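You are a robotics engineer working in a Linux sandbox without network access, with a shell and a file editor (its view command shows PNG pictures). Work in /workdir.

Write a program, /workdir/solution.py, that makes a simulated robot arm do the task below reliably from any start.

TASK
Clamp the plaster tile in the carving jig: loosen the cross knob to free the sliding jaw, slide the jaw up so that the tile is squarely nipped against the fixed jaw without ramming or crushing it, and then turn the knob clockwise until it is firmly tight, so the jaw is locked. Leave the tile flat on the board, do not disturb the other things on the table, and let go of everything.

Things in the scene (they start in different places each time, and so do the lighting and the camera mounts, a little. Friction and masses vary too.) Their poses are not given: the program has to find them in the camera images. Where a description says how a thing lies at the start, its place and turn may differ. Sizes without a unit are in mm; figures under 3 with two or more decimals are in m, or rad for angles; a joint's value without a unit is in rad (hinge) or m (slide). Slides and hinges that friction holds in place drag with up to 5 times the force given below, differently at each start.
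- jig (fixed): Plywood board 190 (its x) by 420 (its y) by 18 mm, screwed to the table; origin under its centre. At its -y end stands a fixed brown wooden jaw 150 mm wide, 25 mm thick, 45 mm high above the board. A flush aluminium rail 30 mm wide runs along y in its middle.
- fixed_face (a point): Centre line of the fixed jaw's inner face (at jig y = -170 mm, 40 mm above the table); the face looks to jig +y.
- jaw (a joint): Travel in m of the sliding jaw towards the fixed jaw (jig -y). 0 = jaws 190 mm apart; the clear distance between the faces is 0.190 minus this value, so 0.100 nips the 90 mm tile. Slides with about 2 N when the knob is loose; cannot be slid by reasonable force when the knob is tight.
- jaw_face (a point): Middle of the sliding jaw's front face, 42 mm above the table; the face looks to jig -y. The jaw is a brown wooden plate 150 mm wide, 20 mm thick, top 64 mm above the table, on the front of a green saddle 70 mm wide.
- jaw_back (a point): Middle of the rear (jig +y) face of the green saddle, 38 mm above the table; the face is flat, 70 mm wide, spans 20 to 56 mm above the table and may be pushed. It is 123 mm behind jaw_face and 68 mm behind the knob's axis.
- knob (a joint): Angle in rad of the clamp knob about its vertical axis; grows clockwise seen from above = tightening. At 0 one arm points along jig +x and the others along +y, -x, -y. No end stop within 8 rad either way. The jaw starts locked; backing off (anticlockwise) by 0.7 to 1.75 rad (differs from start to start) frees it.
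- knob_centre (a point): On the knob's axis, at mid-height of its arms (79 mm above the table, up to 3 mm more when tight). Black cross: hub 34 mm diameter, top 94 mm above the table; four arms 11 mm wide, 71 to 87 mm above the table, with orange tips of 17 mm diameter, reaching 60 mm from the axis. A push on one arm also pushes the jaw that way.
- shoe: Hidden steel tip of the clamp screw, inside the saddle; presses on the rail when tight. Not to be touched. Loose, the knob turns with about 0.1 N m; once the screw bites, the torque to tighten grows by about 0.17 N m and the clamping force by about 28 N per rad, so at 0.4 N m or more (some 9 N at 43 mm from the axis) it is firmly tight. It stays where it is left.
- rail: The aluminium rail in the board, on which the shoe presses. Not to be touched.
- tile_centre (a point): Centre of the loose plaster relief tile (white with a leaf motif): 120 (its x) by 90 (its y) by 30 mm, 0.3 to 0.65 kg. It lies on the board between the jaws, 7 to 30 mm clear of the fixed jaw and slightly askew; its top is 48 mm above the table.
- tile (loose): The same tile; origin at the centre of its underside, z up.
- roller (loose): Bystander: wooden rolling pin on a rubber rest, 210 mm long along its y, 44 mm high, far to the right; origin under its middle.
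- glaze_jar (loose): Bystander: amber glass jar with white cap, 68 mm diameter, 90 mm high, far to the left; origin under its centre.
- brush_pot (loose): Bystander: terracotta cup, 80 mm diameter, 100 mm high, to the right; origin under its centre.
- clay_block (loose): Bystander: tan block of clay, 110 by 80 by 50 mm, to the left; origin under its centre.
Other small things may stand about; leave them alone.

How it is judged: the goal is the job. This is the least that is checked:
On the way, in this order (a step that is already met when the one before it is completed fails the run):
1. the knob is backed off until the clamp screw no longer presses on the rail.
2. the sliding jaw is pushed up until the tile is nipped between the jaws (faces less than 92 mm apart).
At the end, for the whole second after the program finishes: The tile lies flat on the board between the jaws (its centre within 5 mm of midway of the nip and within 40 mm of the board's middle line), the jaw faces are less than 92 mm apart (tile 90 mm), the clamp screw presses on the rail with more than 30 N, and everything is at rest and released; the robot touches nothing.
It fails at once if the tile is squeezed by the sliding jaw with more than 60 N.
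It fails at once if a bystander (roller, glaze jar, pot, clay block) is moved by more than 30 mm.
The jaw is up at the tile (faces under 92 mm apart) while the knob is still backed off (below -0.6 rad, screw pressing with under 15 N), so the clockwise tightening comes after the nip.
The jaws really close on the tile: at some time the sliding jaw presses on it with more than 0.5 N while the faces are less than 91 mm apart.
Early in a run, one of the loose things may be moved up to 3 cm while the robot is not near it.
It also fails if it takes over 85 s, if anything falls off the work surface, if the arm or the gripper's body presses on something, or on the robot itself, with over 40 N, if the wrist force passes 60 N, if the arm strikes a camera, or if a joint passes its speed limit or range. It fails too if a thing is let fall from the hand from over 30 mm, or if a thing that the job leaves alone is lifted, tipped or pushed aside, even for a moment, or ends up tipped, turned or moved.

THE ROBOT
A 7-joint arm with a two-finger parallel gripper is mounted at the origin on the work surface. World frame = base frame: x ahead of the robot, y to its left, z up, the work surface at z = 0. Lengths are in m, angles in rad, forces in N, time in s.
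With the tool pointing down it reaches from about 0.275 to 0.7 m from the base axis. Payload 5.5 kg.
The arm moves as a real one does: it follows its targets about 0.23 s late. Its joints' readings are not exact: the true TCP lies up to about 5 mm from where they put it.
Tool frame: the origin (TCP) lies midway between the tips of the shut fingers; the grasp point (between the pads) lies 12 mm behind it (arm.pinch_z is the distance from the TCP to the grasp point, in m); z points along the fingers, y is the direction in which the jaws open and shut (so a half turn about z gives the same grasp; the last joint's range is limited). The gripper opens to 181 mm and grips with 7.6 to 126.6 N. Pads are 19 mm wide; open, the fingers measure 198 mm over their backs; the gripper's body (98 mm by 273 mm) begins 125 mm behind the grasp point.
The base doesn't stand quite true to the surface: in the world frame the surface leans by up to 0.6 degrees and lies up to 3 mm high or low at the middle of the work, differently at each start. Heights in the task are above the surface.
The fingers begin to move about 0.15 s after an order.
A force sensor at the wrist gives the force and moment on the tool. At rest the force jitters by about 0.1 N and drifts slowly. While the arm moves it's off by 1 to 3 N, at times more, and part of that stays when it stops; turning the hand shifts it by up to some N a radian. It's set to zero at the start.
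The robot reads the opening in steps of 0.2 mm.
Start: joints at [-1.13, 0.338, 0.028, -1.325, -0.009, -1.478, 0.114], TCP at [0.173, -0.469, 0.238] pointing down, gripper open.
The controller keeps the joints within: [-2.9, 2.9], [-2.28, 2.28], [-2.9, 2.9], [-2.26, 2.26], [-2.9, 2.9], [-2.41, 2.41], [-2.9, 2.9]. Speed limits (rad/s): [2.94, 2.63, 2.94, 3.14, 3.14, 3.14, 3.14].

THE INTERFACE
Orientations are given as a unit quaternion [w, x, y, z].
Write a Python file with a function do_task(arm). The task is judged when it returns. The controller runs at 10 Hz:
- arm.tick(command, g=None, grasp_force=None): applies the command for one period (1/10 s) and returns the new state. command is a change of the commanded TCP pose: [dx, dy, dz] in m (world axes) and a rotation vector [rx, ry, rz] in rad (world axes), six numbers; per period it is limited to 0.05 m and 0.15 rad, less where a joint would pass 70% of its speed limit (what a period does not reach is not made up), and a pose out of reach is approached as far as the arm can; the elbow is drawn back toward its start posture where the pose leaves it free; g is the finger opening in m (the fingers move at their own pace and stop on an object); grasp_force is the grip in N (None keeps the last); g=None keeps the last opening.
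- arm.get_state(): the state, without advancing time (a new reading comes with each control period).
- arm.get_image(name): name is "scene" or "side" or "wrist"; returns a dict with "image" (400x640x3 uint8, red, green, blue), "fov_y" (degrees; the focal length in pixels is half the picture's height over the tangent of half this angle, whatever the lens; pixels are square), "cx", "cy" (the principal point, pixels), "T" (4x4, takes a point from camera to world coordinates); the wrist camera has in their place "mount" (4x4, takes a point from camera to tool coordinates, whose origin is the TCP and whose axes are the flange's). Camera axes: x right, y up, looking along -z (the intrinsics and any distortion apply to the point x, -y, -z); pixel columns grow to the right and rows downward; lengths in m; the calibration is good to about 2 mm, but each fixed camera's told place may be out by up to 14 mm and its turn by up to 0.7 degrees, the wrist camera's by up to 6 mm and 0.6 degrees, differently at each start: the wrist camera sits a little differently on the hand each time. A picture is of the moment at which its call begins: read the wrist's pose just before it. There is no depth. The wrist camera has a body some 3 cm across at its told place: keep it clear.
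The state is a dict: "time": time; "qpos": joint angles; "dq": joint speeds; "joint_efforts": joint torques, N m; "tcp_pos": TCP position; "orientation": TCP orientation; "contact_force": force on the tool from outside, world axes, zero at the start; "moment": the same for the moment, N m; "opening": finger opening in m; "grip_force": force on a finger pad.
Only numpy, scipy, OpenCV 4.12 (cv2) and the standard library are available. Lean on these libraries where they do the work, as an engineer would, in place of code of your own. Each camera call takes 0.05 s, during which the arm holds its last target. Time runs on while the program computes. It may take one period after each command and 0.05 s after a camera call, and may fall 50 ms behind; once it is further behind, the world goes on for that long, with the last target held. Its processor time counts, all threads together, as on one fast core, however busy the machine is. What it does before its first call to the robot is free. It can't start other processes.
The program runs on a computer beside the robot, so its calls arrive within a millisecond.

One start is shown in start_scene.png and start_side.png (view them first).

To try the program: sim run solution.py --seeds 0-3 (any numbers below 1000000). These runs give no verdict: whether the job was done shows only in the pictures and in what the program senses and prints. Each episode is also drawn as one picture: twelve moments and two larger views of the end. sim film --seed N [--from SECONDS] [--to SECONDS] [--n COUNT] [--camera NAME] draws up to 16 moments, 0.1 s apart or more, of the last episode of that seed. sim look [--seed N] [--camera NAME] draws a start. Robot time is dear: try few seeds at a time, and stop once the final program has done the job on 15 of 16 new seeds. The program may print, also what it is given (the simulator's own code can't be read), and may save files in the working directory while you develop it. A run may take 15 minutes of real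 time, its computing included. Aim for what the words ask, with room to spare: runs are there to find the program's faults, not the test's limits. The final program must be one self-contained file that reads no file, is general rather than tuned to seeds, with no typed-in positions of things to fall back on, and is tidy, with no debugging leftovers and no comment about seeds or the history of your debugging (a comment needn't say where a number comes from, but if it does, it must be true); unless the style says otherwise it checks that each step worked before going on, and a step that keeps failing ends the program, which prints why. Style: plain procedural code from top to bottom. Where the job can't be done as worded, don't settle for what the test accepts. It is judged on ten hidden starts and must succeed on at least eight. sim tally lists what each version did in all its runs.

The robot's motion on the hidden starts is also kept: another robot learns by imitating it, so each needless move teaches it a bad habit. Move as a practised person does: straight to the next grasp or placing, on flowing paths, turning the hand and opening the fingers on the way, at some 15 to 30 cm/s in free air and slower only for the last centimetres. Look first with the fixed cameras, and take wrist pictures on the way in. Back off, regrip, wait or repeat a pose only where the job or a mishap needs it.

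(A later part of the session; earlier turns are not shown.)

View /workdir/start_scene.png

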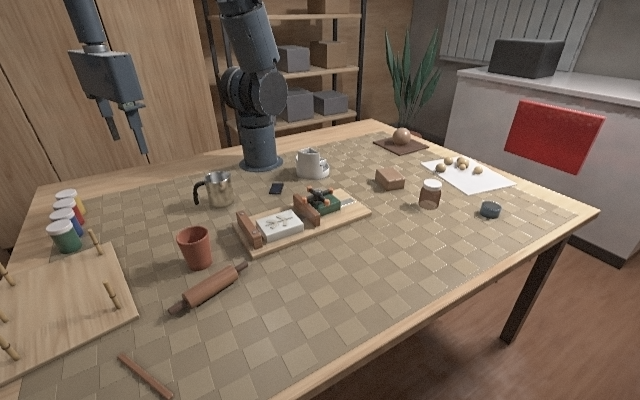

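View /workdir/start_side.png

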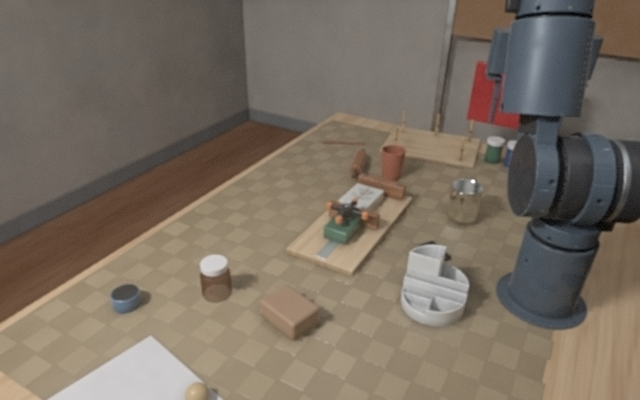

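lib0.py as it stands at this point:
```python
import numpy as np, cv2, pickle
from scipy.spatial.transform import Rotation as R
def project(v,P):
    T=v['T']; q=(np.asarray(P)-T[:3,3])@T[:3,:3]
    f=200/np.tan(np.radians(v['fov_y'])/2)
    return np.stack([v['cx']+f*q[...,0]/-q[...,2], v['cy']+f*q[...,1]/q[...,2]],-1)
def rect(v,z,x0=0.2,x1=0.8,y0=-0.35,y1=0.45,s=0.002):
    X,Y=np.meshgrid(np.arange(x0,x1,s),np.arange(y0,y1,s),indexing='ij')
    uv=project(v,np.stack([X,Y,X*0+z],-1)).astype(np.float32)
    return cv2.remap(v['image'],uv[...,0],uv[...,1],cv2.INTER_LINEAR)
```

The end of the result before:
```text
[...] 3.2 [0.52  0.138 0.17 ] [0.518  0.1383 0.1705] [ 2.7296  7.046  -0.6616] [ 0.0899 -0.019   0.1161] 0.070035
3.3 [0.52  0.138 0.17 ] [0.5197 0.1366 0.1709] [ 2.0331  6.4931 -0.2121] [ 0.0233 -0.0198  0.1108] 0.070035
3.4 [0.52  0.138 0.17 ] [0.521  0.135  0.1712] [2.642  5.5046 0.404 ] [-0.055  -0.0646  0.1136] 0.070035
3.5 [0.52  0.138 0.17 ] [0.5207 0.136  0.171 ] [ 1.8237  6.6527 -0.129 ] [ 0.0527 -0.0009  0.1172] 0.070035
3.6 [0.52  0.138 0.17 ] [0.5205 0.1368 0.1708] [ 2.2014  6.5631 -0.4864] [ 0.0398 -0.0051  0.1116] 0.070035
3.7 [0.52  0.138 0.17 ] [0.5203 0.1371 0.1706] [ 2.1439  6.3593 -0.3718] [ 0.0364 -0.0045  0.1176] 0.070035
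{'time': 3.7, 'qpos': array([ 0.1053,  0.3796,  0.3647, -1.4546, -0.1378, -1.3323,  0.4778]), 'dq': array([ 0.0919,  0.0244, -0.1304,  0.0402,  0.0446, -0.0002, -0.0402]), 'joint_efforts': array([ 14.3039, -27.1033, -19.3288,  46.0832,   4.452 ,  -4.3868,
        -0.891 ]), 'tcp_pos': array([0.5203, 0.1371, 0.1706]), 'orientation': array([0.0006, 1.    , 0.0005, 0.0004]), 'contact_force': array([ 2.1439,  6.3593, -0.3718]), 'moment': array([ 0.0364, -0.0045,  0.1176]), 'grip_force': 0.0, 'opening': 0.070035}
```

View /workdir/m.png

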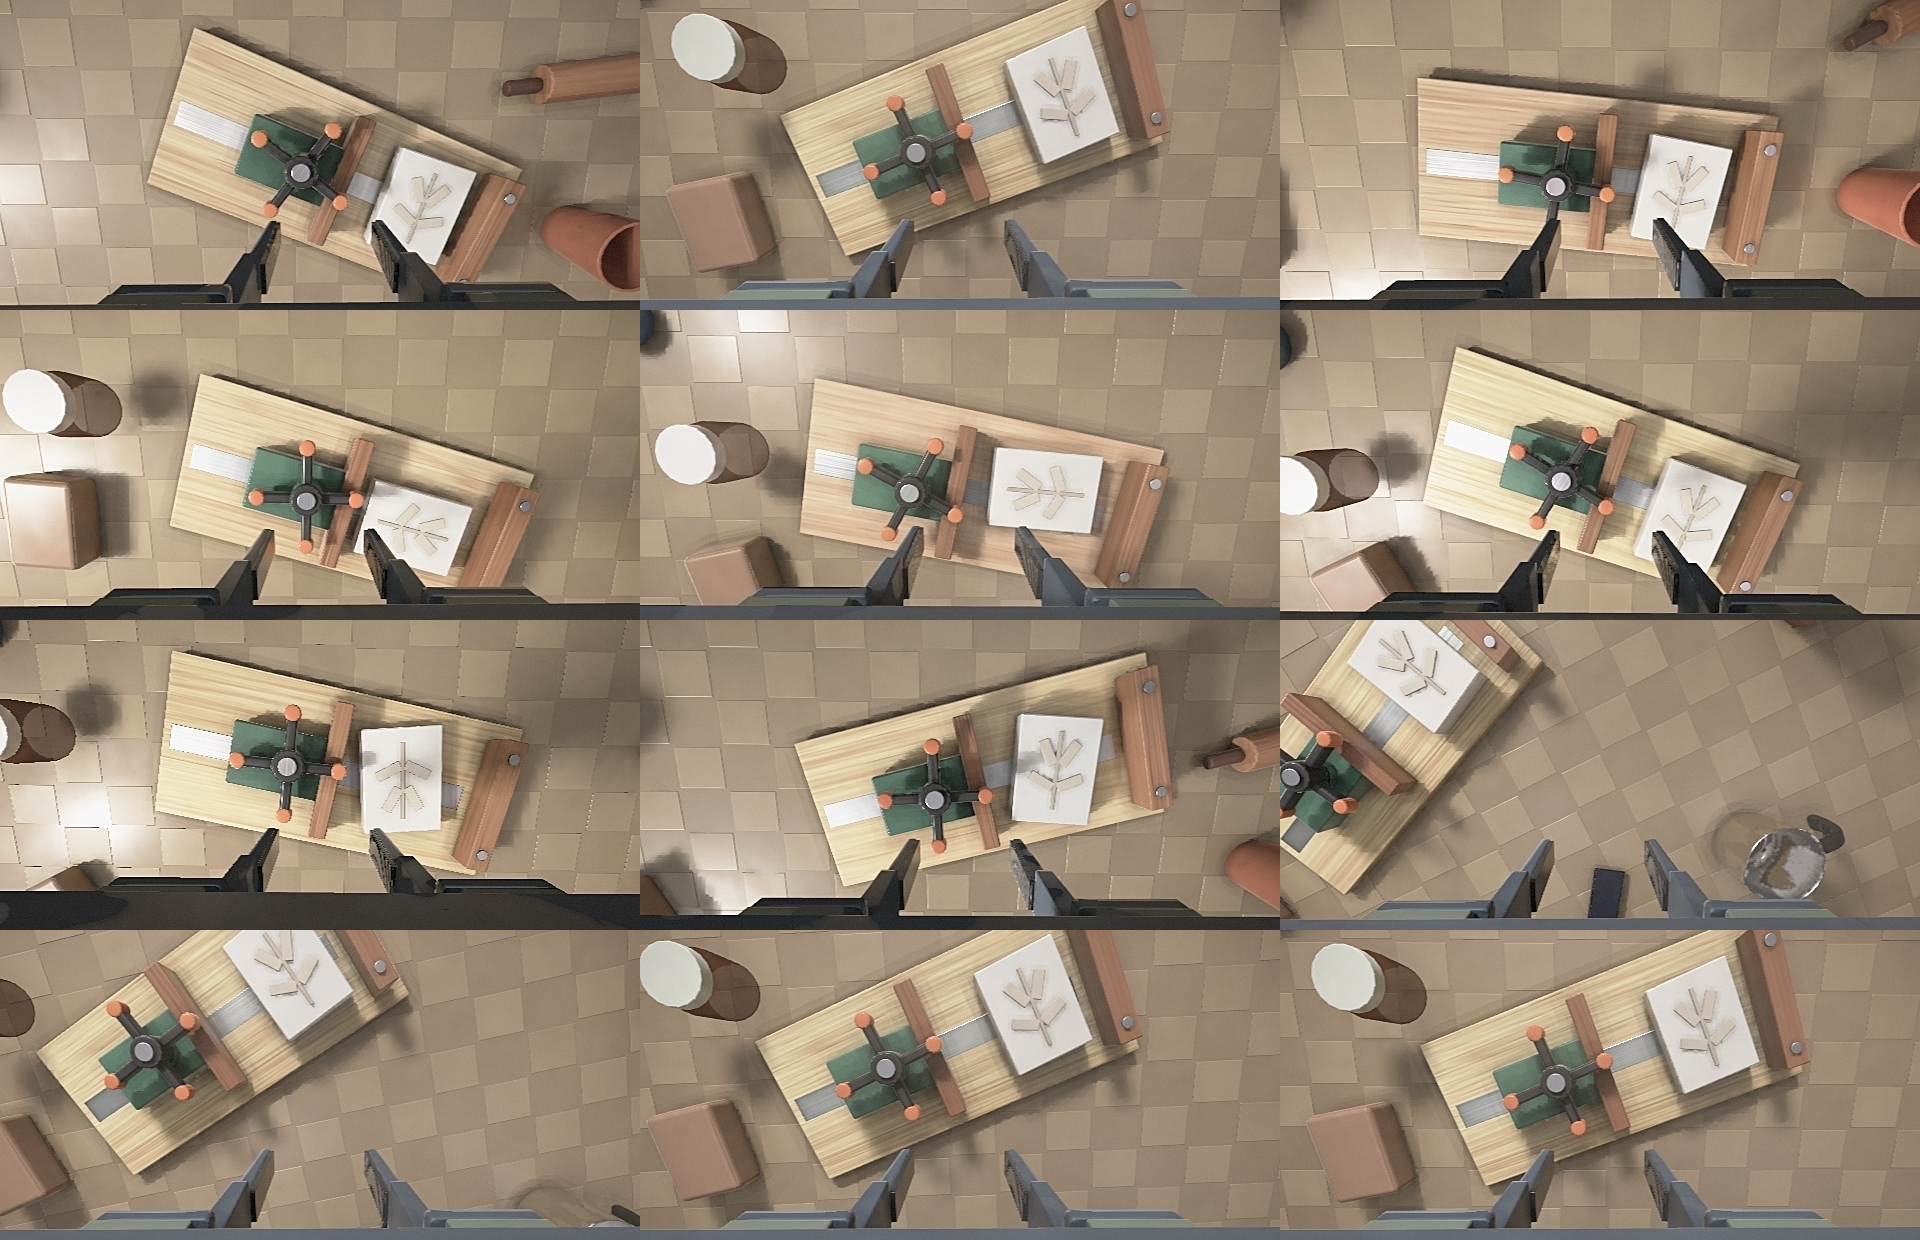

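```bash
cd /workdir; cat > probe2.py <<'E'
import numpy as np, pickle
def do_task(arm):
    s=arm.get_state(); p=np.r_[s['tcp_pos'],-1.218]; L=[]
    def go(g,N):
        nonlocal p
        p0=p.copy(); g=np.array(g)
        for k in range(1,N+4):
            u=min(k/N,1); u=u**3*(10-15*u+6*u*u); q=p0+(g-p0)*u; d=q-p; p=q
            L.append((p,arm.tick(np.r_[d[:3],0,0,d[3]])))
    go([.52,.15,.2,0],28); go([.52,.15,.2,2.3],32); go([.52,.05,.2,2.3],14); go([.52,.05,.2,-1.8],56)
    n='/workdir/d/f_%d.pkl'%int(abs(L[5][1]['contact_force'][0])*1e5)
    pickle.dump(L,open(n,'wb')); print(n)
E
sim run probe2.py --seeds 1-2; cat > plot.py <<'E'
import numpy as np, cv2
def panel(x,ys,title,w=620,h=260):
    im=np.full((h,w,3),255,np.uint8); ys=np.asarray(ys,float).reshape(len(x),-1); x=np.asarray(x,float)
    lo,hi=ys.min(),ys.max()+1e-9
    for t in np.linspace(lo,hi,5):
        r=int(h-20-(t-lo)/(hi-lo)*(h-40)); cv2.line(im,(50,r),(w,r),(225,225,225)); cv2.putText(im,'%.3g'%t,(0,r),0,.4,(0,0,0))
    for t in np.linspace(x.min(),x.max(),7):
        c=int(50+(t-x.min())/np.ptp(x)*(w-70)); cv2.line(im,(c,15),(c,h-20),(225,225,225)); cv2.putText(im,'%.3g'%t,(c-12,h-5),0,.4,(0,0,0))
    for j in range(ys.shape[1]):
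        P=np.c_[50+(x-x.min())/np.ptp(x)*(w-70),h-20-(ys[:,j]-lo)/(hi-lo)*(h-40)]
        cv2.polylines(im,[(P*16).astype(np.int32)],False,[(0,0,220),(0,160,0),(220,0,0),(0,0,0)][j],1,cv2.LINE_AA,4)
    cv2.putText(im,title,(60,12),0,.45,(0,0,0)); return im
E
python3 -c "
from plot import *; import pickle,glob
from scipy.spatial.transform import Rotation as R
rows=[]
for f in glob.glob('d/f_*.pkl'):
  L=pickle.load(open(f,'rb')); S=[s for _,s in L]
  M=R.from_quat([s['orientation'] for s in S],scalar_first=True).as_matrix(); y=np.unwrap(np.arctan2(M[:,1,0],M[:,0,0]))
  F=np.array([s['contact_force'] for s in S]); T=np.array([s['moment'] for s in S]); Q=np.array([s['qpos'] for s in S])
  rows.append(np.hstack([panel(y,F,'F world'),panel(y,np.einsum('nij,ni->nj',M,F),'F tool'),panel(y,T,'M')]))
  rows.append(np.hstack([panel(y,[s['joint_efforts'][6] for s in S],'tau7'),panel(Q[:,6],T[:,2],'Mz vs q7'),panel([s['time'] for s in S],np.array([s['tcp_pos']-c[:3] for c,s in L]).clip(-.004,.004),'err')]))
cv2.imwrite('m.png',np.vstack(rows))
"
```

View /workdir/m.png

```text
seed 1: ran (15.5 s)
  peaks (forces smoothed over 0.04 s; joint_speed as a share of its limit): {'wrist_N': 1.22, 'joint_speed': 0.41}
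  printed:
    /workdir/d/f_23533.pkl
seed 2: ran (15.5 s)
  peaks (forces smoothed over 0.04 s; joint_speed as a share of its limit): {'wrist_N': 1.23, 'joint_speed': 0.41}
  printed:
    /workdir/d/f_113221.pkl
seed 1 drawn, picture: /workdir/pics/film_22_1.png
seed 2 drawn, picture: /workdir/pics/film_22_2.png
2 run
```

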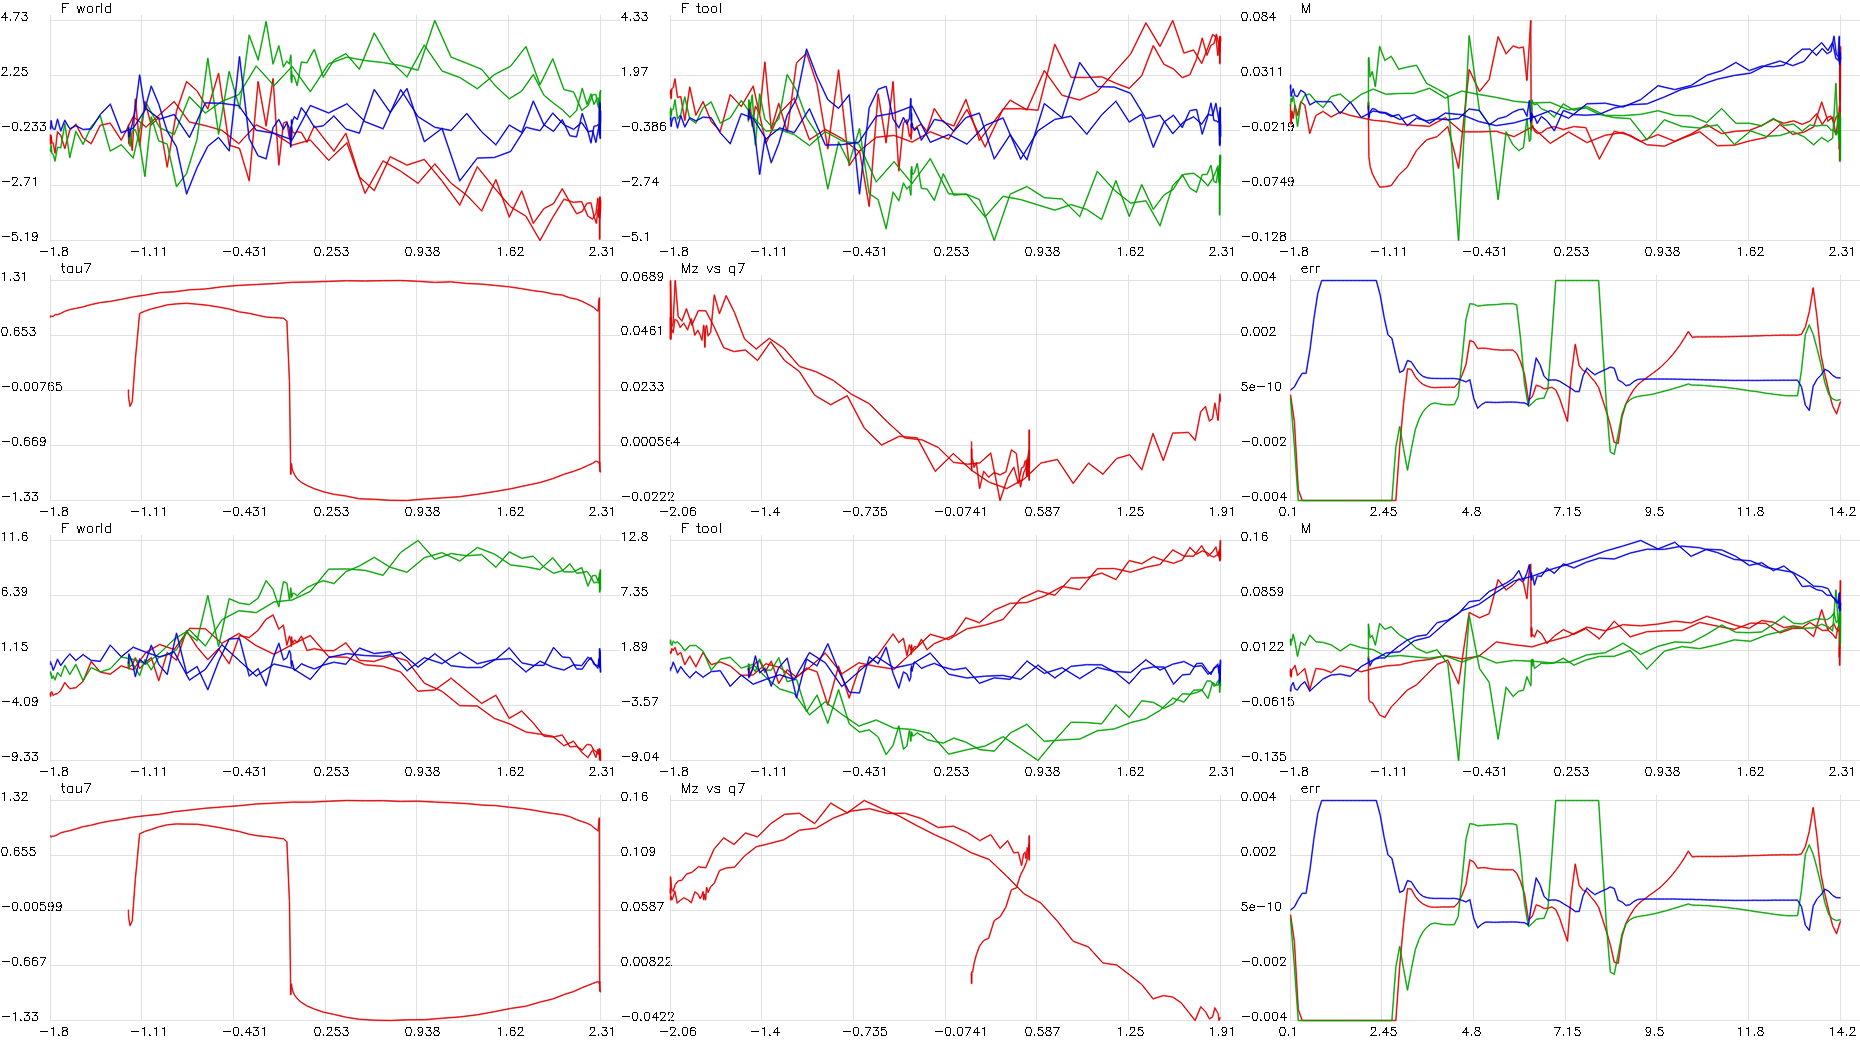

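```bash
cd /workdir; python3 -c "
from lib0 import *
D=[pickle.load(open(f'd/start{i}.pkl','rb'))['wrist'] for i in range(12)]+[pickle.load(open(f'd/w_{i}.pkl','rb'))['wrist'] for i in (75717,72843,2773,69535)]
I=[]
for v in D:
  v['T']=v['mount']; r=[]
  for sg,x0 in((-1,140),(1,425)):
    c=cv2.resize(v['image'][200:290,x0:x0+80,::-1],None,fx=3,fy=3,interpolation=cv2.INTER_CUBIC)
    for y,z in ((.0905,0),(.099,0),(.0905,-.06)):
      p=(project(v,[[.0095,sg*y,z],[-.0095,sg*y,z]])-[x0,200]+.5)*3
      cv2.line(c,tuple(p[0].astype(int)),tuple(p[1].astype(int)),(0,255,0))
    r.append(c)
  I.append(np.hstack(r))
cv2.imwrite('m.png',np.vstack([np.hstack(I[i:i+4]) for i in range(0,16,4)]))
print([v['mount'][:3].round(4).tolist() for v in D[:3]])
"
```

View /workdir/m.png

```text
[[[-0.0003, 0.9742, 0.2255, 0.0816], [1.0, 0.0004, -0.0005, -0.0047], [-0.0006, 0.2255, -0.9742, -0.2434]], [[-0.0003, 0.9742, 0.2255, 0.0816], [1.0, 0.0004, -0.0005, -0.0047], [-0.0006, 0.2255, -0.9742, -0.2435]], [[-0.0003, 0.9742, 0.2255, 0.0816], [1.0, 0.0004, -0.0005, -0.0047], [-0.0006, 0.2255, -0.9742, -0.2435]]]
```

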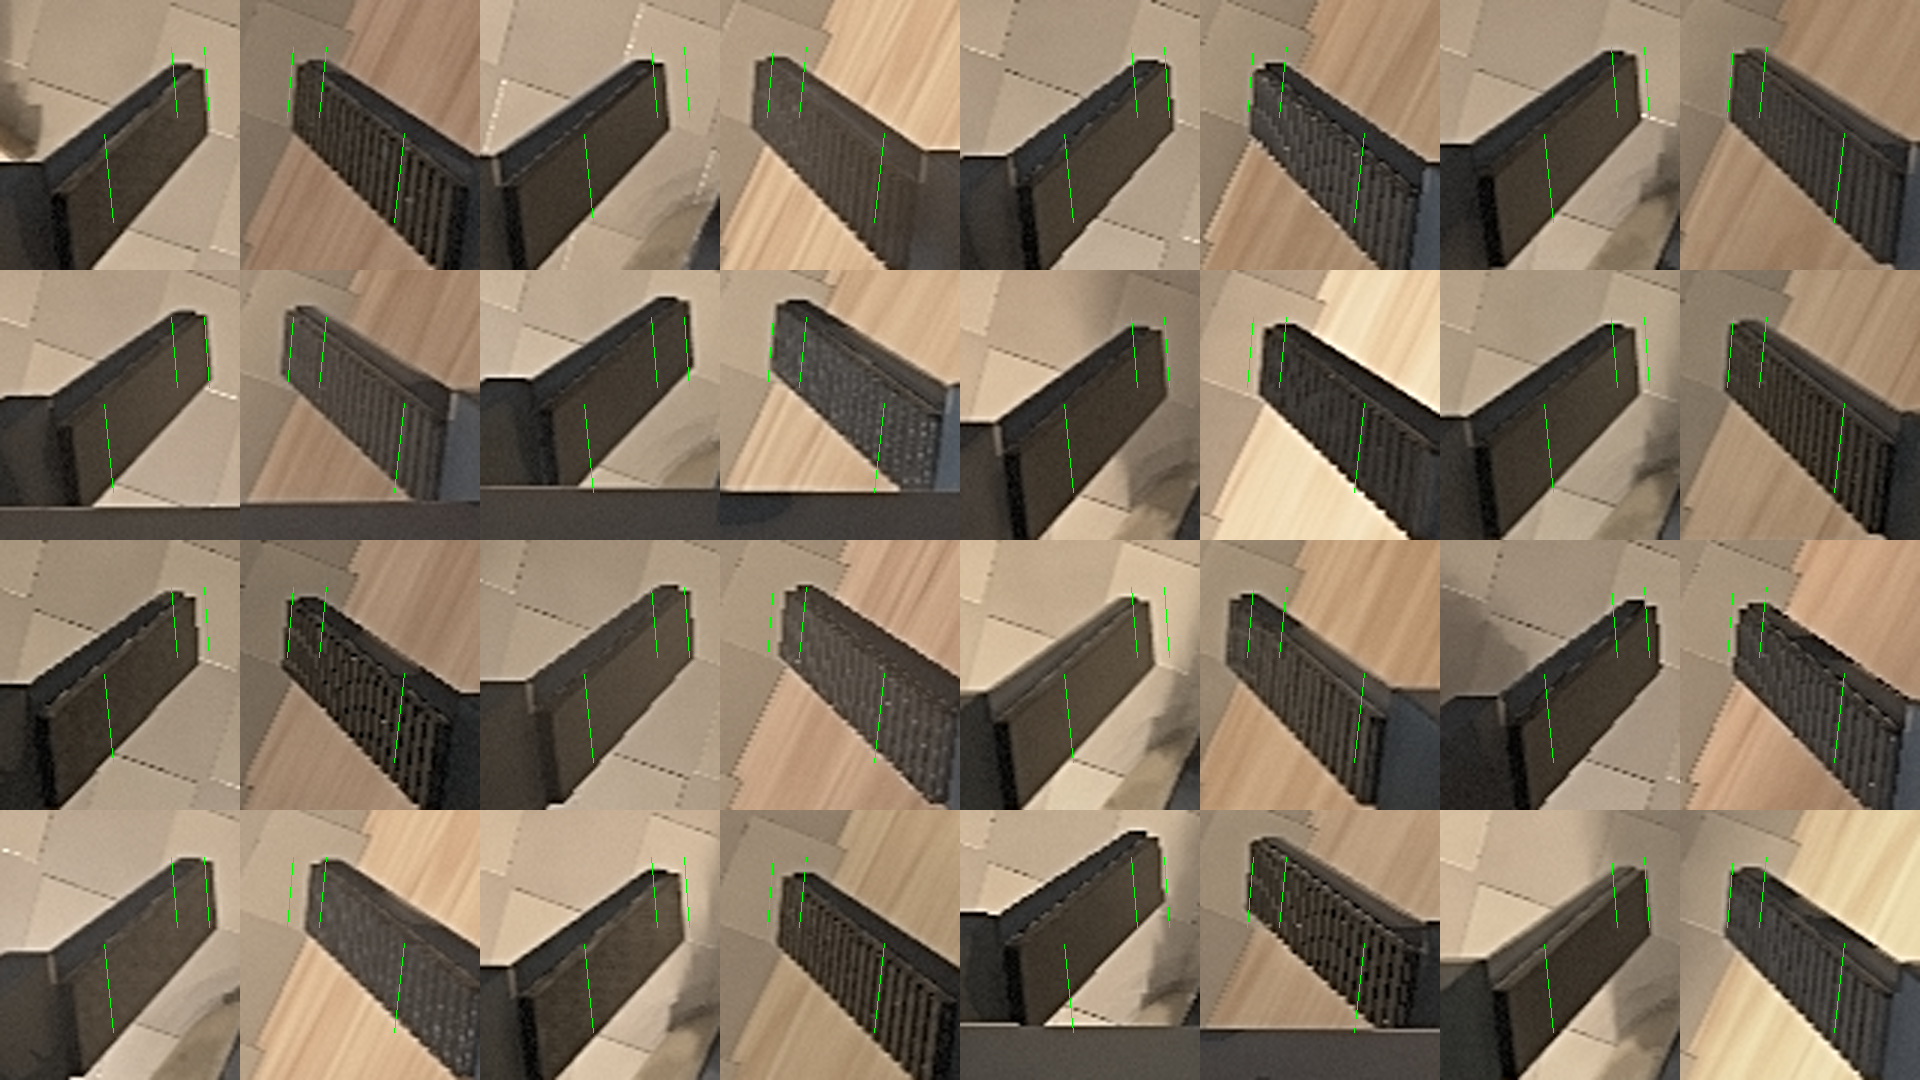

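```bash
cd /workdir; cat > head.py <<'E'
"""Clamp the plaster tile in the carving jig.

The fixed cameras find the jig and the wrist camera refines it on the way in.
A tile that the jaw could not square up is first lifted, turned and set down.
Then, in one grasp of the knob's hub, the hand loosens the knob, slides the jaw
up to the tile and tightens the knob again.
"""
import cv2
import numpy as np
from scipy.optimize import least_squares
from scipy.spatial.transform import Rotation

cv2.setNumThreads(1)

E
cat > vis.py <<'E'
# Sizes of the jig, the tile and the fingers, in m.
FACE = 0.055                    # from the knob's axis to the sliding jaw's face
BOARD_TOP = 0.018
TILE_LONG, TILE_SHORT = 0.120, 0.090
HUB = 0.034
PAD_WIDTH = 0.019

# A layout is a vector with these entries. Its frame has the jig's axes and its
# origin on the table under the knob; the tile's entries are in that frame.
X, Y, Z, YAW, GAP, CROSS, TILE_X, TILE_Y, TILE_YAW, LEAN_X, LEAN_Y = range(11)
LAYOUT_SPREAD = np.array([.02, .02, .008, .1, .01, .2, .01, .01, .2, .005, .005])

COLOURS = {"table": (150, 132, 110), "board": (200, 175, 135), "rail": (150, 150, 152),
           "fixed": (145, 98, 75), "sliding": (145, 98, 75), "saddle": (62, 88, 70),
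           "tile": (210, 206, 198), "cross": (55, 54, 52), "tip": (215, 130, 88)}


class Failure(Exception):
    """A step did not work and the job cannot go on."""


# ------------------------------------------------------------------ geometry

def wrap(angle, period):
    """The equivalent of an angle that lies nearest to zero."""
    return (angle + period / 2) % period - period / 2


def heading(angle):
    return np.array([np.cos(angle), np.sin(angle), 0.0])


def turn(points, angle):
    """Points turned about the z axis."""
    c, s = np.cos(angle), np.sin(angle)
    return points @ np.array([[c, s, 0], [-s, c, 0], [0, 0, 1]])


def box(xs, ys, zs):
    return np.array([(x, y, z) for x in xs for y in ys for z in zs])


def cylinder(radius, zs):
    return np.array([radius * heading(a) + (0, 0, z) for a in np.arange(12) * np.pi / 6 for z in zs])


BOARD = box((-.095, .095), (-.040, .380), (0, BOARD_TOP))
RAIL = box((-.015, .015), (0, .370), (BOARD_TOP, BOARD_TOP))
FIXED_JAW = box((-.075, .075), (-.025, 0), (BOARD_TOP, .063))
SLIDING_JAW = box((-.075, .075), (-FACE, .020 - FACE), (.020, .064))
SADDLE = box((-.035, .035), (.020 - FACE, .068), (.020, .056))
TILE = box((-.060, .060), (-.045, .045), (BOARD_TOP, .048))
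KNOB_HUB = cylinder(HUB / 2, (.071, .094))
KNOB_ARM = box((0, .0515), (-.0055, .0055), (.071, .087))
KNOB_TIP = cylinder(.0085, (.071, .087)) + (.0515, 0, 0)
PART_NAMES = ["board", "rail", "fixed", "tile", "sliding", "saddle"] + 5 * ["cross"] + 4 * ["tip"]


def to_world(layout, points):
    leaning = np.array([[1, 0, layout[LEAN_X]], [0, 1, layout[LEAN_Y]],
                        [-layout[LEAN_X], -layout[LEAN_Y], 1]])
    return turn(np.asarray(points) @ leaning, layout[YAW]) + layout[:3]


def parts(layout):
    """World corners of the convex parts named in PART_NAMES."""
    fixed_face = np.array([0, -FACE - layout[GAP], 0])
    arms = layout[CROSS] + np.arange(4) * np.pi / 2
    local = [BOARD + fixed_face, RAIL + fixed_face, FIXED_JAW + fixed_face,
             turn(TILE, layout[TILE_YAW]) + (layout[TILE_X], layout[TILE_Y], 0),
             SLIDING_JAW, SADDLE, KNOB_HUB]
    local += [turn(KNOB_ARM, a) for a in arms] + [turn(KNOB_TIP, a) for a in arms]
    return np.split(to_world(layout, np.vstack(local)), np.cumsum([len(p) for p in local])[:-1])


def far_to_near(view, layout):
    """Part numbers in an order in which later parts may hide earlier ones."""
    camera_y = turn(view["T"][:3, 3] - layout[:3], -layout[YAW])[1]
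    borders = [-FACE - layout[GAP], -FACE, .020 - FACE]
    nearest = 2 + np.searchsorted(borders, camera_y)
    return [0, 1] + sorted(range(2, 6), key=lambda i: -abs(i - nearest)) + list(range(6, 15))


# -------------------------------------------------------------------- vision

def focal_length(view):
    return view["image"].shape[0] / 2 / np.tan(np.radians(view["fov_y"]) / 2)


def project(view, points):
    q = (points - view["T"][:3, 3]) @ view["T"][:3, :3]
    return focal_length(view) * q[..., :2] / q[..., 2:] * (-1, 1) + (view["cx"] - .5, view["cy"] - .5)


def on_plane(view, pixel, height):
    """The point at a given height that is seen in a pixel."""
    u, v = (pixel - (view["cx"] - .5, view["cy"] - .5)) / focal_length(view)
    ray, eye = view["T"][:3, :3] @ (u, -v, -1), view["T"][:3, 3]
    return eye + ray * (height - eye[2]) / ray[2]


def fill(canvas, pixels, value):
    hull = cv2.convexHull(np.round(pixels * 16).astype(np.int32))
    cv2.fillConvexPoly(canvas, hull, value, shift=4)


def sample(image, pixels):
    pixels = pixels.astype(np.float32)
    return cv2.remap(image, pixels[..., 0], pixels[..., 1], cv2.INTER_LINEAR,
                     borderMode=cv2.BORDER_REPLICATE)


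def features(rgb):
    """Redness, blueness and, with less weight, brightness."""
    mix = np.array([[1, -1, 0], [0, -1, 1], [0, .15, 0]], np.float32)
    return np.log(np.asarray(rgb, np.float32) + 8) @ mix.T


PAINT = {name: features(rgb).tolist() for name, rgb in COLOURS.items()}


def prepare(view, hidden=None, shrink=1):
    """Add to a picture the mask of what the hand hides and the features for matching."""
    view["hidden"] = np.zeros(view["image"].shape[:2], np.uint8) if hidden is None else hidden
    view["shrink"] = shrink
    view["features"] = features(cv2.resize(view["image"], None, fx=1 / shrink, fy=1 / shrink,
                                           interpolation=cv2.INTER_AREA))
    view["features"][view["hidden"][::shrink, ::shrink] > 0] = PAINT["table"]
    return view


def match(view, layouts, names, ground, reach):
    """Draw the named parts of each layout and slide the drawing over the picture.

    Returns the best score, its layout and the world shift that it asks for.
    """
    shrink, best = view["shrink"], (-1.0, None, None)
    for layout in layouts:
        corners = parts(layout)
        chosen = [i for i in far_to_near(view, layout) if PART_NAMES[i] in names]
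        pixels = [(project(view, corners[i]) + .5) / shrink - .5 for i in chosen]
        centre = np.vstack([corners[i] for i in chosen]).mean(axis=0)
        scale = focal_length(view) / np.linalg.norm(centre - view["T"][:3, 3]) / shrink
        margin, slack = int(.012 * scale) + 1, int(reach * scale) + 1
        low = np.vstack(pixels).min(axis=0).astype(int) - margin
        size = np.vstack(pixels).max(axis=0).astype(int) + margin - low
        drawing = np.full((size[1], size[0], 3), PAINT[ground], np.float32)
        for i, outline in zip(chosen, pixels):
            fill(drawing, outline - low, PAINT[PART_NAMES[i]])
        crop = np.c_[np.eye(2), slack - low]
        window = cv2.warpAffine(view["features"], crop, tuple(size + 2 * slack),
                                flags=cv2.INTER_NEAREST, borderValue=PAINT["table"])
        _, score, _, peak = cv2.minMaxLoc(cv2.matchTemplate(window, drawing, cv2.TM_CCOEFF_NORMED))
        if score > best[0]:
            pixel = project(view, centre) + (np.array(peak) - slack) * shrink
            best = (score, layout.copy(), on_plane(view, pixel, centre[2]) - centre)
    return best


def variants(layout, entry, offsets):
    return [layout + offset * np.eye(len(layout))[entry] for offset in offsets]


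def match_jig(view, layouts, reach):
    score, layout, shift = match(view, layouts, PART_NAMES, "table", reach)
    layout[:3] += shift
    return score, layout


def match_tile(view, layout, turns, reach):
    score, layout, shift = match(view, variants(layout, TILE_YAW, turns), ["tile"], "board", reach)
    layout[[TILE_X, TILE_Y]] += turn(shift, -layout[YAW])[:2]
    return score, layout


def match_cross(view, layout):
    turns = np.radians(np.arange(-45, 45, 9))
    _, layout, shift = match(view, variants(layout, CROSS, turns), ["cross", "tip"], "table", .010)
    layout[:3] += shift
    layout[[TILE_X, TILE_Y]] -= turn(shift, -layout[YAW])[:2]
    return layout


def match_gap(view, layout):
    _, layout, shift = match(view, [layout], ["fixed"], "board", .030)
    layout[GAP] -= turn(shift, -layout[YAW])[1]
    return layout


def find_edges(image, pixels, normals, reach):
    """Distance along each normal to the clearest colour edge nearby, and its strength."""
    steps = np.arange(-reach - 1, reach + 1.01, .5)
    profile = sample(image, pixels[:, None] + steps[:, None] * normals[:, None])
    slope = np.linalg.norm(profile[:, 2:] - profile[:, :-2], axis=2)
    steps = steps[1:-1]
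    peak = 1 + np.argmax((slope * np.exp(-.5 * (steps / reach) ** 2))[:, 1:-1], axis=1)
    before, at, after = (slope[np.arange(len(peak)), peak + k] for k in (-1, 0, 1))
    fraction = np.clip((after - before) / np.maximum(4 * at - 2 * (before + after), 1e-6), -.5, .5)
    return steps[peak] + .5 * fraction, at


def edge_image(view):
    return cv2.GaussianBlur(np.log(view["image"].astype(np.float32) + 25), (0, 0), .7)


def outline_points(view, layout):
    """Points on the parts' visible outlines, as weights of the corners, with normals and names."""
    corners = parts(layout)
    first = np.cumsum([0] + [len(c) for c in corners])
    covered = cv2.dilate(view["hidden"], np.ones((5, 5), np.uint8))
    cv2.rectangle(covered, (0, 0), covered.shape[::-1], 1, 8)
    ends, shares, normals, names = [], [], [], []
    for i in reversed(far_to_near(view, layout)):
        pixels = project(view, corners[i])
        hull = cv2.convexHull(pixels.astype(np.float32), returnPoints=False)[:, 0]
        for a, b in zip(hull, np.roll(hull, 1)):
            side = pixels[b] - pixels[a]
            length = np.linalg.norm(side)
            count = min(int(length / 5) + 1, 12)
            share = (np.arange(count) + .5) / count
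            at = np.round(pixels[a] + share[:, None] * side).astype(int)
            at = np.clip(at, 0, np.array(covered.shape[::-1]) - 1)
            for s in share[covered[at[:, 1], at[:, 0]] == 0]:
                ends.append((first[i] + a, first[i] + b))
                shares.append((1 - s, s))
                normals.append((side[1] / length, -side[0] / length))
                names.append(PART_NAMES[i])
        fill(covered, pixels, 1)
    return np.array(ends), np.array(shares), np.array(normals), np.array(names)


def fit_outlines(view, guess, reaches):
    """Fit the layout to the picture's edges. Also returns which share of each outline fits."""
    image, layout = edge_image(view), guess
    for reach in reaches:
        ends, shares, normals, names = outline_points(view, layout)

        def pixels(trial):
            return project(view, np.einsum("ij,ijk->ik", shares, np.vstack(parts(trial))[ends]))

        start = pixels(layout)
        offsets, strength = find_edges(image, start, normals, reach)
        slopes = np.array([((pixels(v) - start) * normals).sum(axis=1) / 1e-4
                           for v in layout + 1e-4 * np.eye(len(layout))]).T
        weight = np.minimum(strength / .15, 1)
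        matrix = np.vstack([slopes * weight[:, None], np.diag(1 / LAYOUT_SPREAD)])
        wanted = np.r_[offsets * weight, (guess - layout) / LAYOUT_SPREAD]
        step = least_squares(lambda d: matrix @ d - wanted, np.zeros(len(layout)), lambda d: matrix.copy(),
                             loss="cauchy", f_scale=.7, x_scale="jac", max_nfev=12).x
        layout = layout + step
    fits = (np.abs(slopes @ step - offsets) < 1.2) & (strength > .04)
    return layout, {name: fits[names == name].mean() if (names == name).any() else 0.0 for name in PART_NAMES}


def survey(scene, side):
    """Find the jig with the fixed cameras, starting from the green saddle."""
    grid = np.stack(np.meshgrid(np.arange(0, .8, .005), np.arange(-.7, .7, .005), [.045]), -1)[:, :, 0]
    greenness = 0
    for view in (scene, side):
        redness, blueness, _ = cv2.split(sample(view["features"], project(view, grid)))
        greenness += cv2.GaussianBlur(np.clip(-np.maximum(redness, blueness), 0, .15), (0, 0), 4)
    radius = np.hypot(grid[..., 0], grid[..., 1])
    greenness[(radius < .25) | (radius > .78)] = 0
    for _ in range(3):
        saddle = grid.reshape(-1, 3)[np.argmax(greenness)]
        greenness[np.linalg.norm(grid - saddle, axis=2) < .10] = 0
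        guess = np.zeros(11)
        guess[[X, Y, GAP, TILE_Y]] = saddle[0], saddle[1], .175, -FACE - .175 / 2
        _, layout = match_jig(scene, variants(guess, YAW, np.radians(np.arange(-180, 180, 12))), .08)
        score, layout = match_jig(scene, variants(layout, YAW, np.radians(np.arange(-8, 9, 2))), .02)
        if score > .45:
            break
    else:
        raise Failure("the fixed cameras do not show the jig")
    layout = match_gap(scene, match_cross(scene, layout))
    _, layout = match_tile(scene, layout, np.radians(np.arange(-90, 90, 9)), .06)
    layout, _ = fit_outlines(scene, layout, (2.5, 1.5))
    layout[:3] = on_plane(scene, project(scene, layout[:3]), 0)
    _, from_side = match_jig(side, [layout], .07)
    return (layout + from_side) / 2


def calibrate_mount(view, opening):
    """Correct the wrist camera's mount by the outlines of the open fingers' pads."""
    told = dict(view, T=view["mount"])
    image = edge_image(view)
    half, share = PAD_WIDTH / 2, np.linspace(.12, .88, 12)[:, None]
    points, normals, offsets = [], [], []
    for y in (-opening / 2, opening / 2):
        near, far, root = np.array([(half, y, 0), (-half, y, 0), (-half, y, -.05)])
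        along = np.vstack([near + share * (far - near), far + share * (root - far)])
        pixels = project(told, along)
        outward = np.repeat([pixels[11] - pixels[0], pixels[23] - pixels[12]], 12, axis=0)[:, ::-1] * (1, -1)
        outward *= -np.sign(y) / np.linalg.norm(outward, axis=1, keepdims=True)
        shifts = np.mgrid[-16:17, -16:17].reshape(2, -1).T
        moved = pixels + shifts[:, None]
        contrast = (sample(image, moved + 1.5 * outward) - sample(image, moved - 1.5 * outward)).mean(axis=2)
        shift = shifts[np.argmax(np.minimum(contrast, .8).sum(axis=1))]
        points.append(along)
        normals.append(outward)
        offsets.append(outward @ shift + find_edges(image, pixels + shift, outward, 2)[0])
    points, normals, offsets = np.vstack(points), np.vstack(normals), np.concatenate(offsets)

    def corrected(error):
        mount = np.array(view["mount"])
        mount[:3, 3] += error[:3] * .003
        mount[:3, :3] = Rotation.from_rotvec(error[3:] * .004).as_matrix() @ mount[:3, :3]
        return mount

    def misfit(error):
        moved = project(dict(view, T=corrected(error)), points) - project(told, points)
        return np.r_[(moved * normals).sum(axis=1) - offsets, .5 * error]

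    fit = least_squares(misfit, np.zeros(6), loss="soft_l1", f_scale=.7)
    plausible = np.median(np.abs(fit.fun)) < .7 and np.abs(fit.x).max() < 3.5
    return corrected(fit.x) if plausible else np.array(view["mount"])


def wrist_view(view, state, mount):
    """A wrist picture with its world pose and with the hand masked out."""
    hidden, in_tool = np.zeros(view["image"].shape[:2], np.uint8), dict(view, T=mount)
    inner = state["opening"] / 2 - .002
    fill(hidden, project(in_tool, box((0, .052), (-.14, .14), (-.145, -.130))), 1)
    for sign in (-1, 1):
        tip = box((-.012, .012), (sign * inner, sign * (inner + .012)), [.002])
        root = box((-.020, .020), (sign * inner, sign * (inner + .028)), [-.12])
        fill(hidden, project(in_tool, np.vstack([tip, root])), 1)
        fill(hidden, project(in_tool, box((0, .048), (sign * inner, sign * (inner + .06)), (-.13, -.12))), 1)
    tool = np.eye(4)
    tool[:3, :3] = Rotation.from_quat(state["orientation"], scalar_first=True).as_matrix()
    tool[:3, 3] = state["tcp_pos"]
    return prepare(dict(view, T=tool @ mount), hidden, shrink=2)

E
cat > tv.py <<'E'
exec(open('head.py').read()+open('vis.py').read())
import pickle,time,sys
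np.set_printoptions(precision=4,suppress=True,linewidth=200)
def overlay(v,L,z=3,half=(100,65)):
    c=project(v,to_world(L,[0,-.07,.04])); o=(c-half).astype(int)
    im=cv2.warpAffine(v['image'][...,::-1].copy(),np.array([[z,0,-o[0]*z],[0,z,-o[1]*z]],float),(int(2*half[0]*z),int(2*half[1]*z)),flags=cv2.INTER_CUBIC)
    e,s,n,nm=outline_points(v,L)
    for p in project(v,np.einsum("ij,ijk->ik", s, np.vstack(parts(L))[e])): cv2.circle(im,tuple(np.round((p-o)*z*8).astype(int)),8,(255,0,0),-1,cv2.LINE_AA,3)
    return im
if __name__=='__main__':
  fs=[f'd/start{i}.pkl' for i in range(12)]+[f'd/w_{i}.pkl' for i in (75717,72843,2773,69535)]
  I=[]
  for f in fs:
    D=pickle.load(open(f,'rb')); t=time.process_time()
    L=survey(prepare(D['scene']),prepare(D['side'])); t1=time.process_time()
    M=calibrate_mount(D['wrist'],D['state']['opening']); t2=time.process_time()
    s,L2=match_jig(D['scene'],[L],.05)
    print(L[:9],'%.2f %.2f'%(t1-t,t2-t1),round(s,2),(L2-L)[:2],(M-D['wrist']['mount'])[:3,3]*1000)
    I.append(overlay(D['scene'],L2,2.4))
  cv2.imwrite('m.png',np.vstack([np.hstack(I[i:i+4]) for i in range(0,16,4)]))
E
python3 tv.py
```

View /workdir/m.png

```text
[ 0.5456 -0.0575  0.     -0.3877  0.157  -0.2966  0.0064 -0.1443  0.0527] 0.39 0.02 0.67 [-0.0049 -0.0078] [ 2.7595 -1.1346  3.0005]
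[ 0.5747  0.176   0.      0.3611  0.1792  0.0878 -0.0044 -0.1385  0.0798] 0.69 0.02 0.72 [ 0.0118 -0.0057] [1.8755 3.835  1.9758]
[ 0.4995  0.1295 -0.     -0.3285  0.1657 -0.1181 -0.01   -0.1563 -0.0005] 0.32 0.02 0.63 [-0.0112 -0.0048] [ 3.9514 -0.3085  0.1094]
[ 0.5917 -0.0004 -0.      0.0599  0.187   0.1014 -0.0086 -0.1705 -0.0633] 0.28 0.01 0.63 [0.0032 0.0051] [-0.4705  0.387   3.8621]
[ 0.5338  0.0676 -0.     -0.3368  0.1659  0.1278 -0.0102 -0.1469  0.0705] 0.46 0.01 0.65 [-0.0157 -0.0017] [-1.469   0.1813 -3.1911]
[ 0.6485 -0.0074  0.     -0.169   0.1883  0.1057 -0.0045 -0.1486 -0.3847] 0.40 0.02 0.76 [ 0.001  -0.0076] [-4.5596 -1.1883 -0.9611]
[ 0.5303 -0.0055  0.     -0.107   0.1515 -0.0556 -0.009  -0.1345 -0.1029] 0.62 0.02 0.51 [-0.0032  0.0056] [ 0.1043 -1.3548  5.7045]
[ 0.5902  0.1206  0.     -0.2357  0.1789 -0.219   0.0051 -0.1605 -0.0676] 0.37 0.02 0.59 [-0.0112  0.0051] [0.0722 1.2629 2.8123]
[ 0.4896 -0.004  -0.      0.2243  0.157   0.1159 -0.0034 -0.1497 -0.0887] 0.58 0.02 0.63 [0.0182 0.0047] [1.0526 1.4752 2.4751]
[ 0.473   0.0163  0.      0.2074  0.1646 -0.2504  0.0013 -0.1183 -0.0313] 0.36 0.02 0.71 [ 0.0003 -0.0223] [-0.5327 -2.0638  2.8127]
[ 0.5523  0.1269 -0.     -0.2914  0.1698  0.2924 -0.013  -0.1289  1.5056] 0.71 0.02 0.63 [-0.0018 -0.0027] [ 2.7917  3.6233 -1.7374]
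[ 0.5607  0.0056 -0.     -0.3847  0.1821 -0.255  -0.0242 -0.1457 -1.5762] 0.67 0.01 0.64 [-0.011  -0.0077] [ 4.0032 -2.0033 -0.891 ]
[ 0.6148  0.167   0.     -0.1961  0.1879 -0.2827  0.0231 -0.1443 -1.459 ] 0.26 0.02 0.68 [-0. -0.] [-0.3928 -2.6127  3.9229]
[ 0.6555  0.1531 -0.     -0.3273  0.1645 -0.2102 -0.0145 -0.1411  0.0058] 0.60 0.02 0.62 [-0.0042  0.0034] [ 1.1207 -0.4433  6.0157]
[ 0.6407  0.1429  0.     -0.2115  0.1664  0.1466  0.0064 -0.1267  0.2479] 0.68 0.02 0.61 [ 0.0128 -0.0105] [-5.8304  0.5847  0.569 ]
[ 0.6171 -0.0099  0.      0.2466  0.1724 -0.1565 -0.0115 -0.1346 -0.2978] 0.78 0.02 0.6 [-0.017   0.0001] [ 2.4178  0.3198 -0.5469]
```

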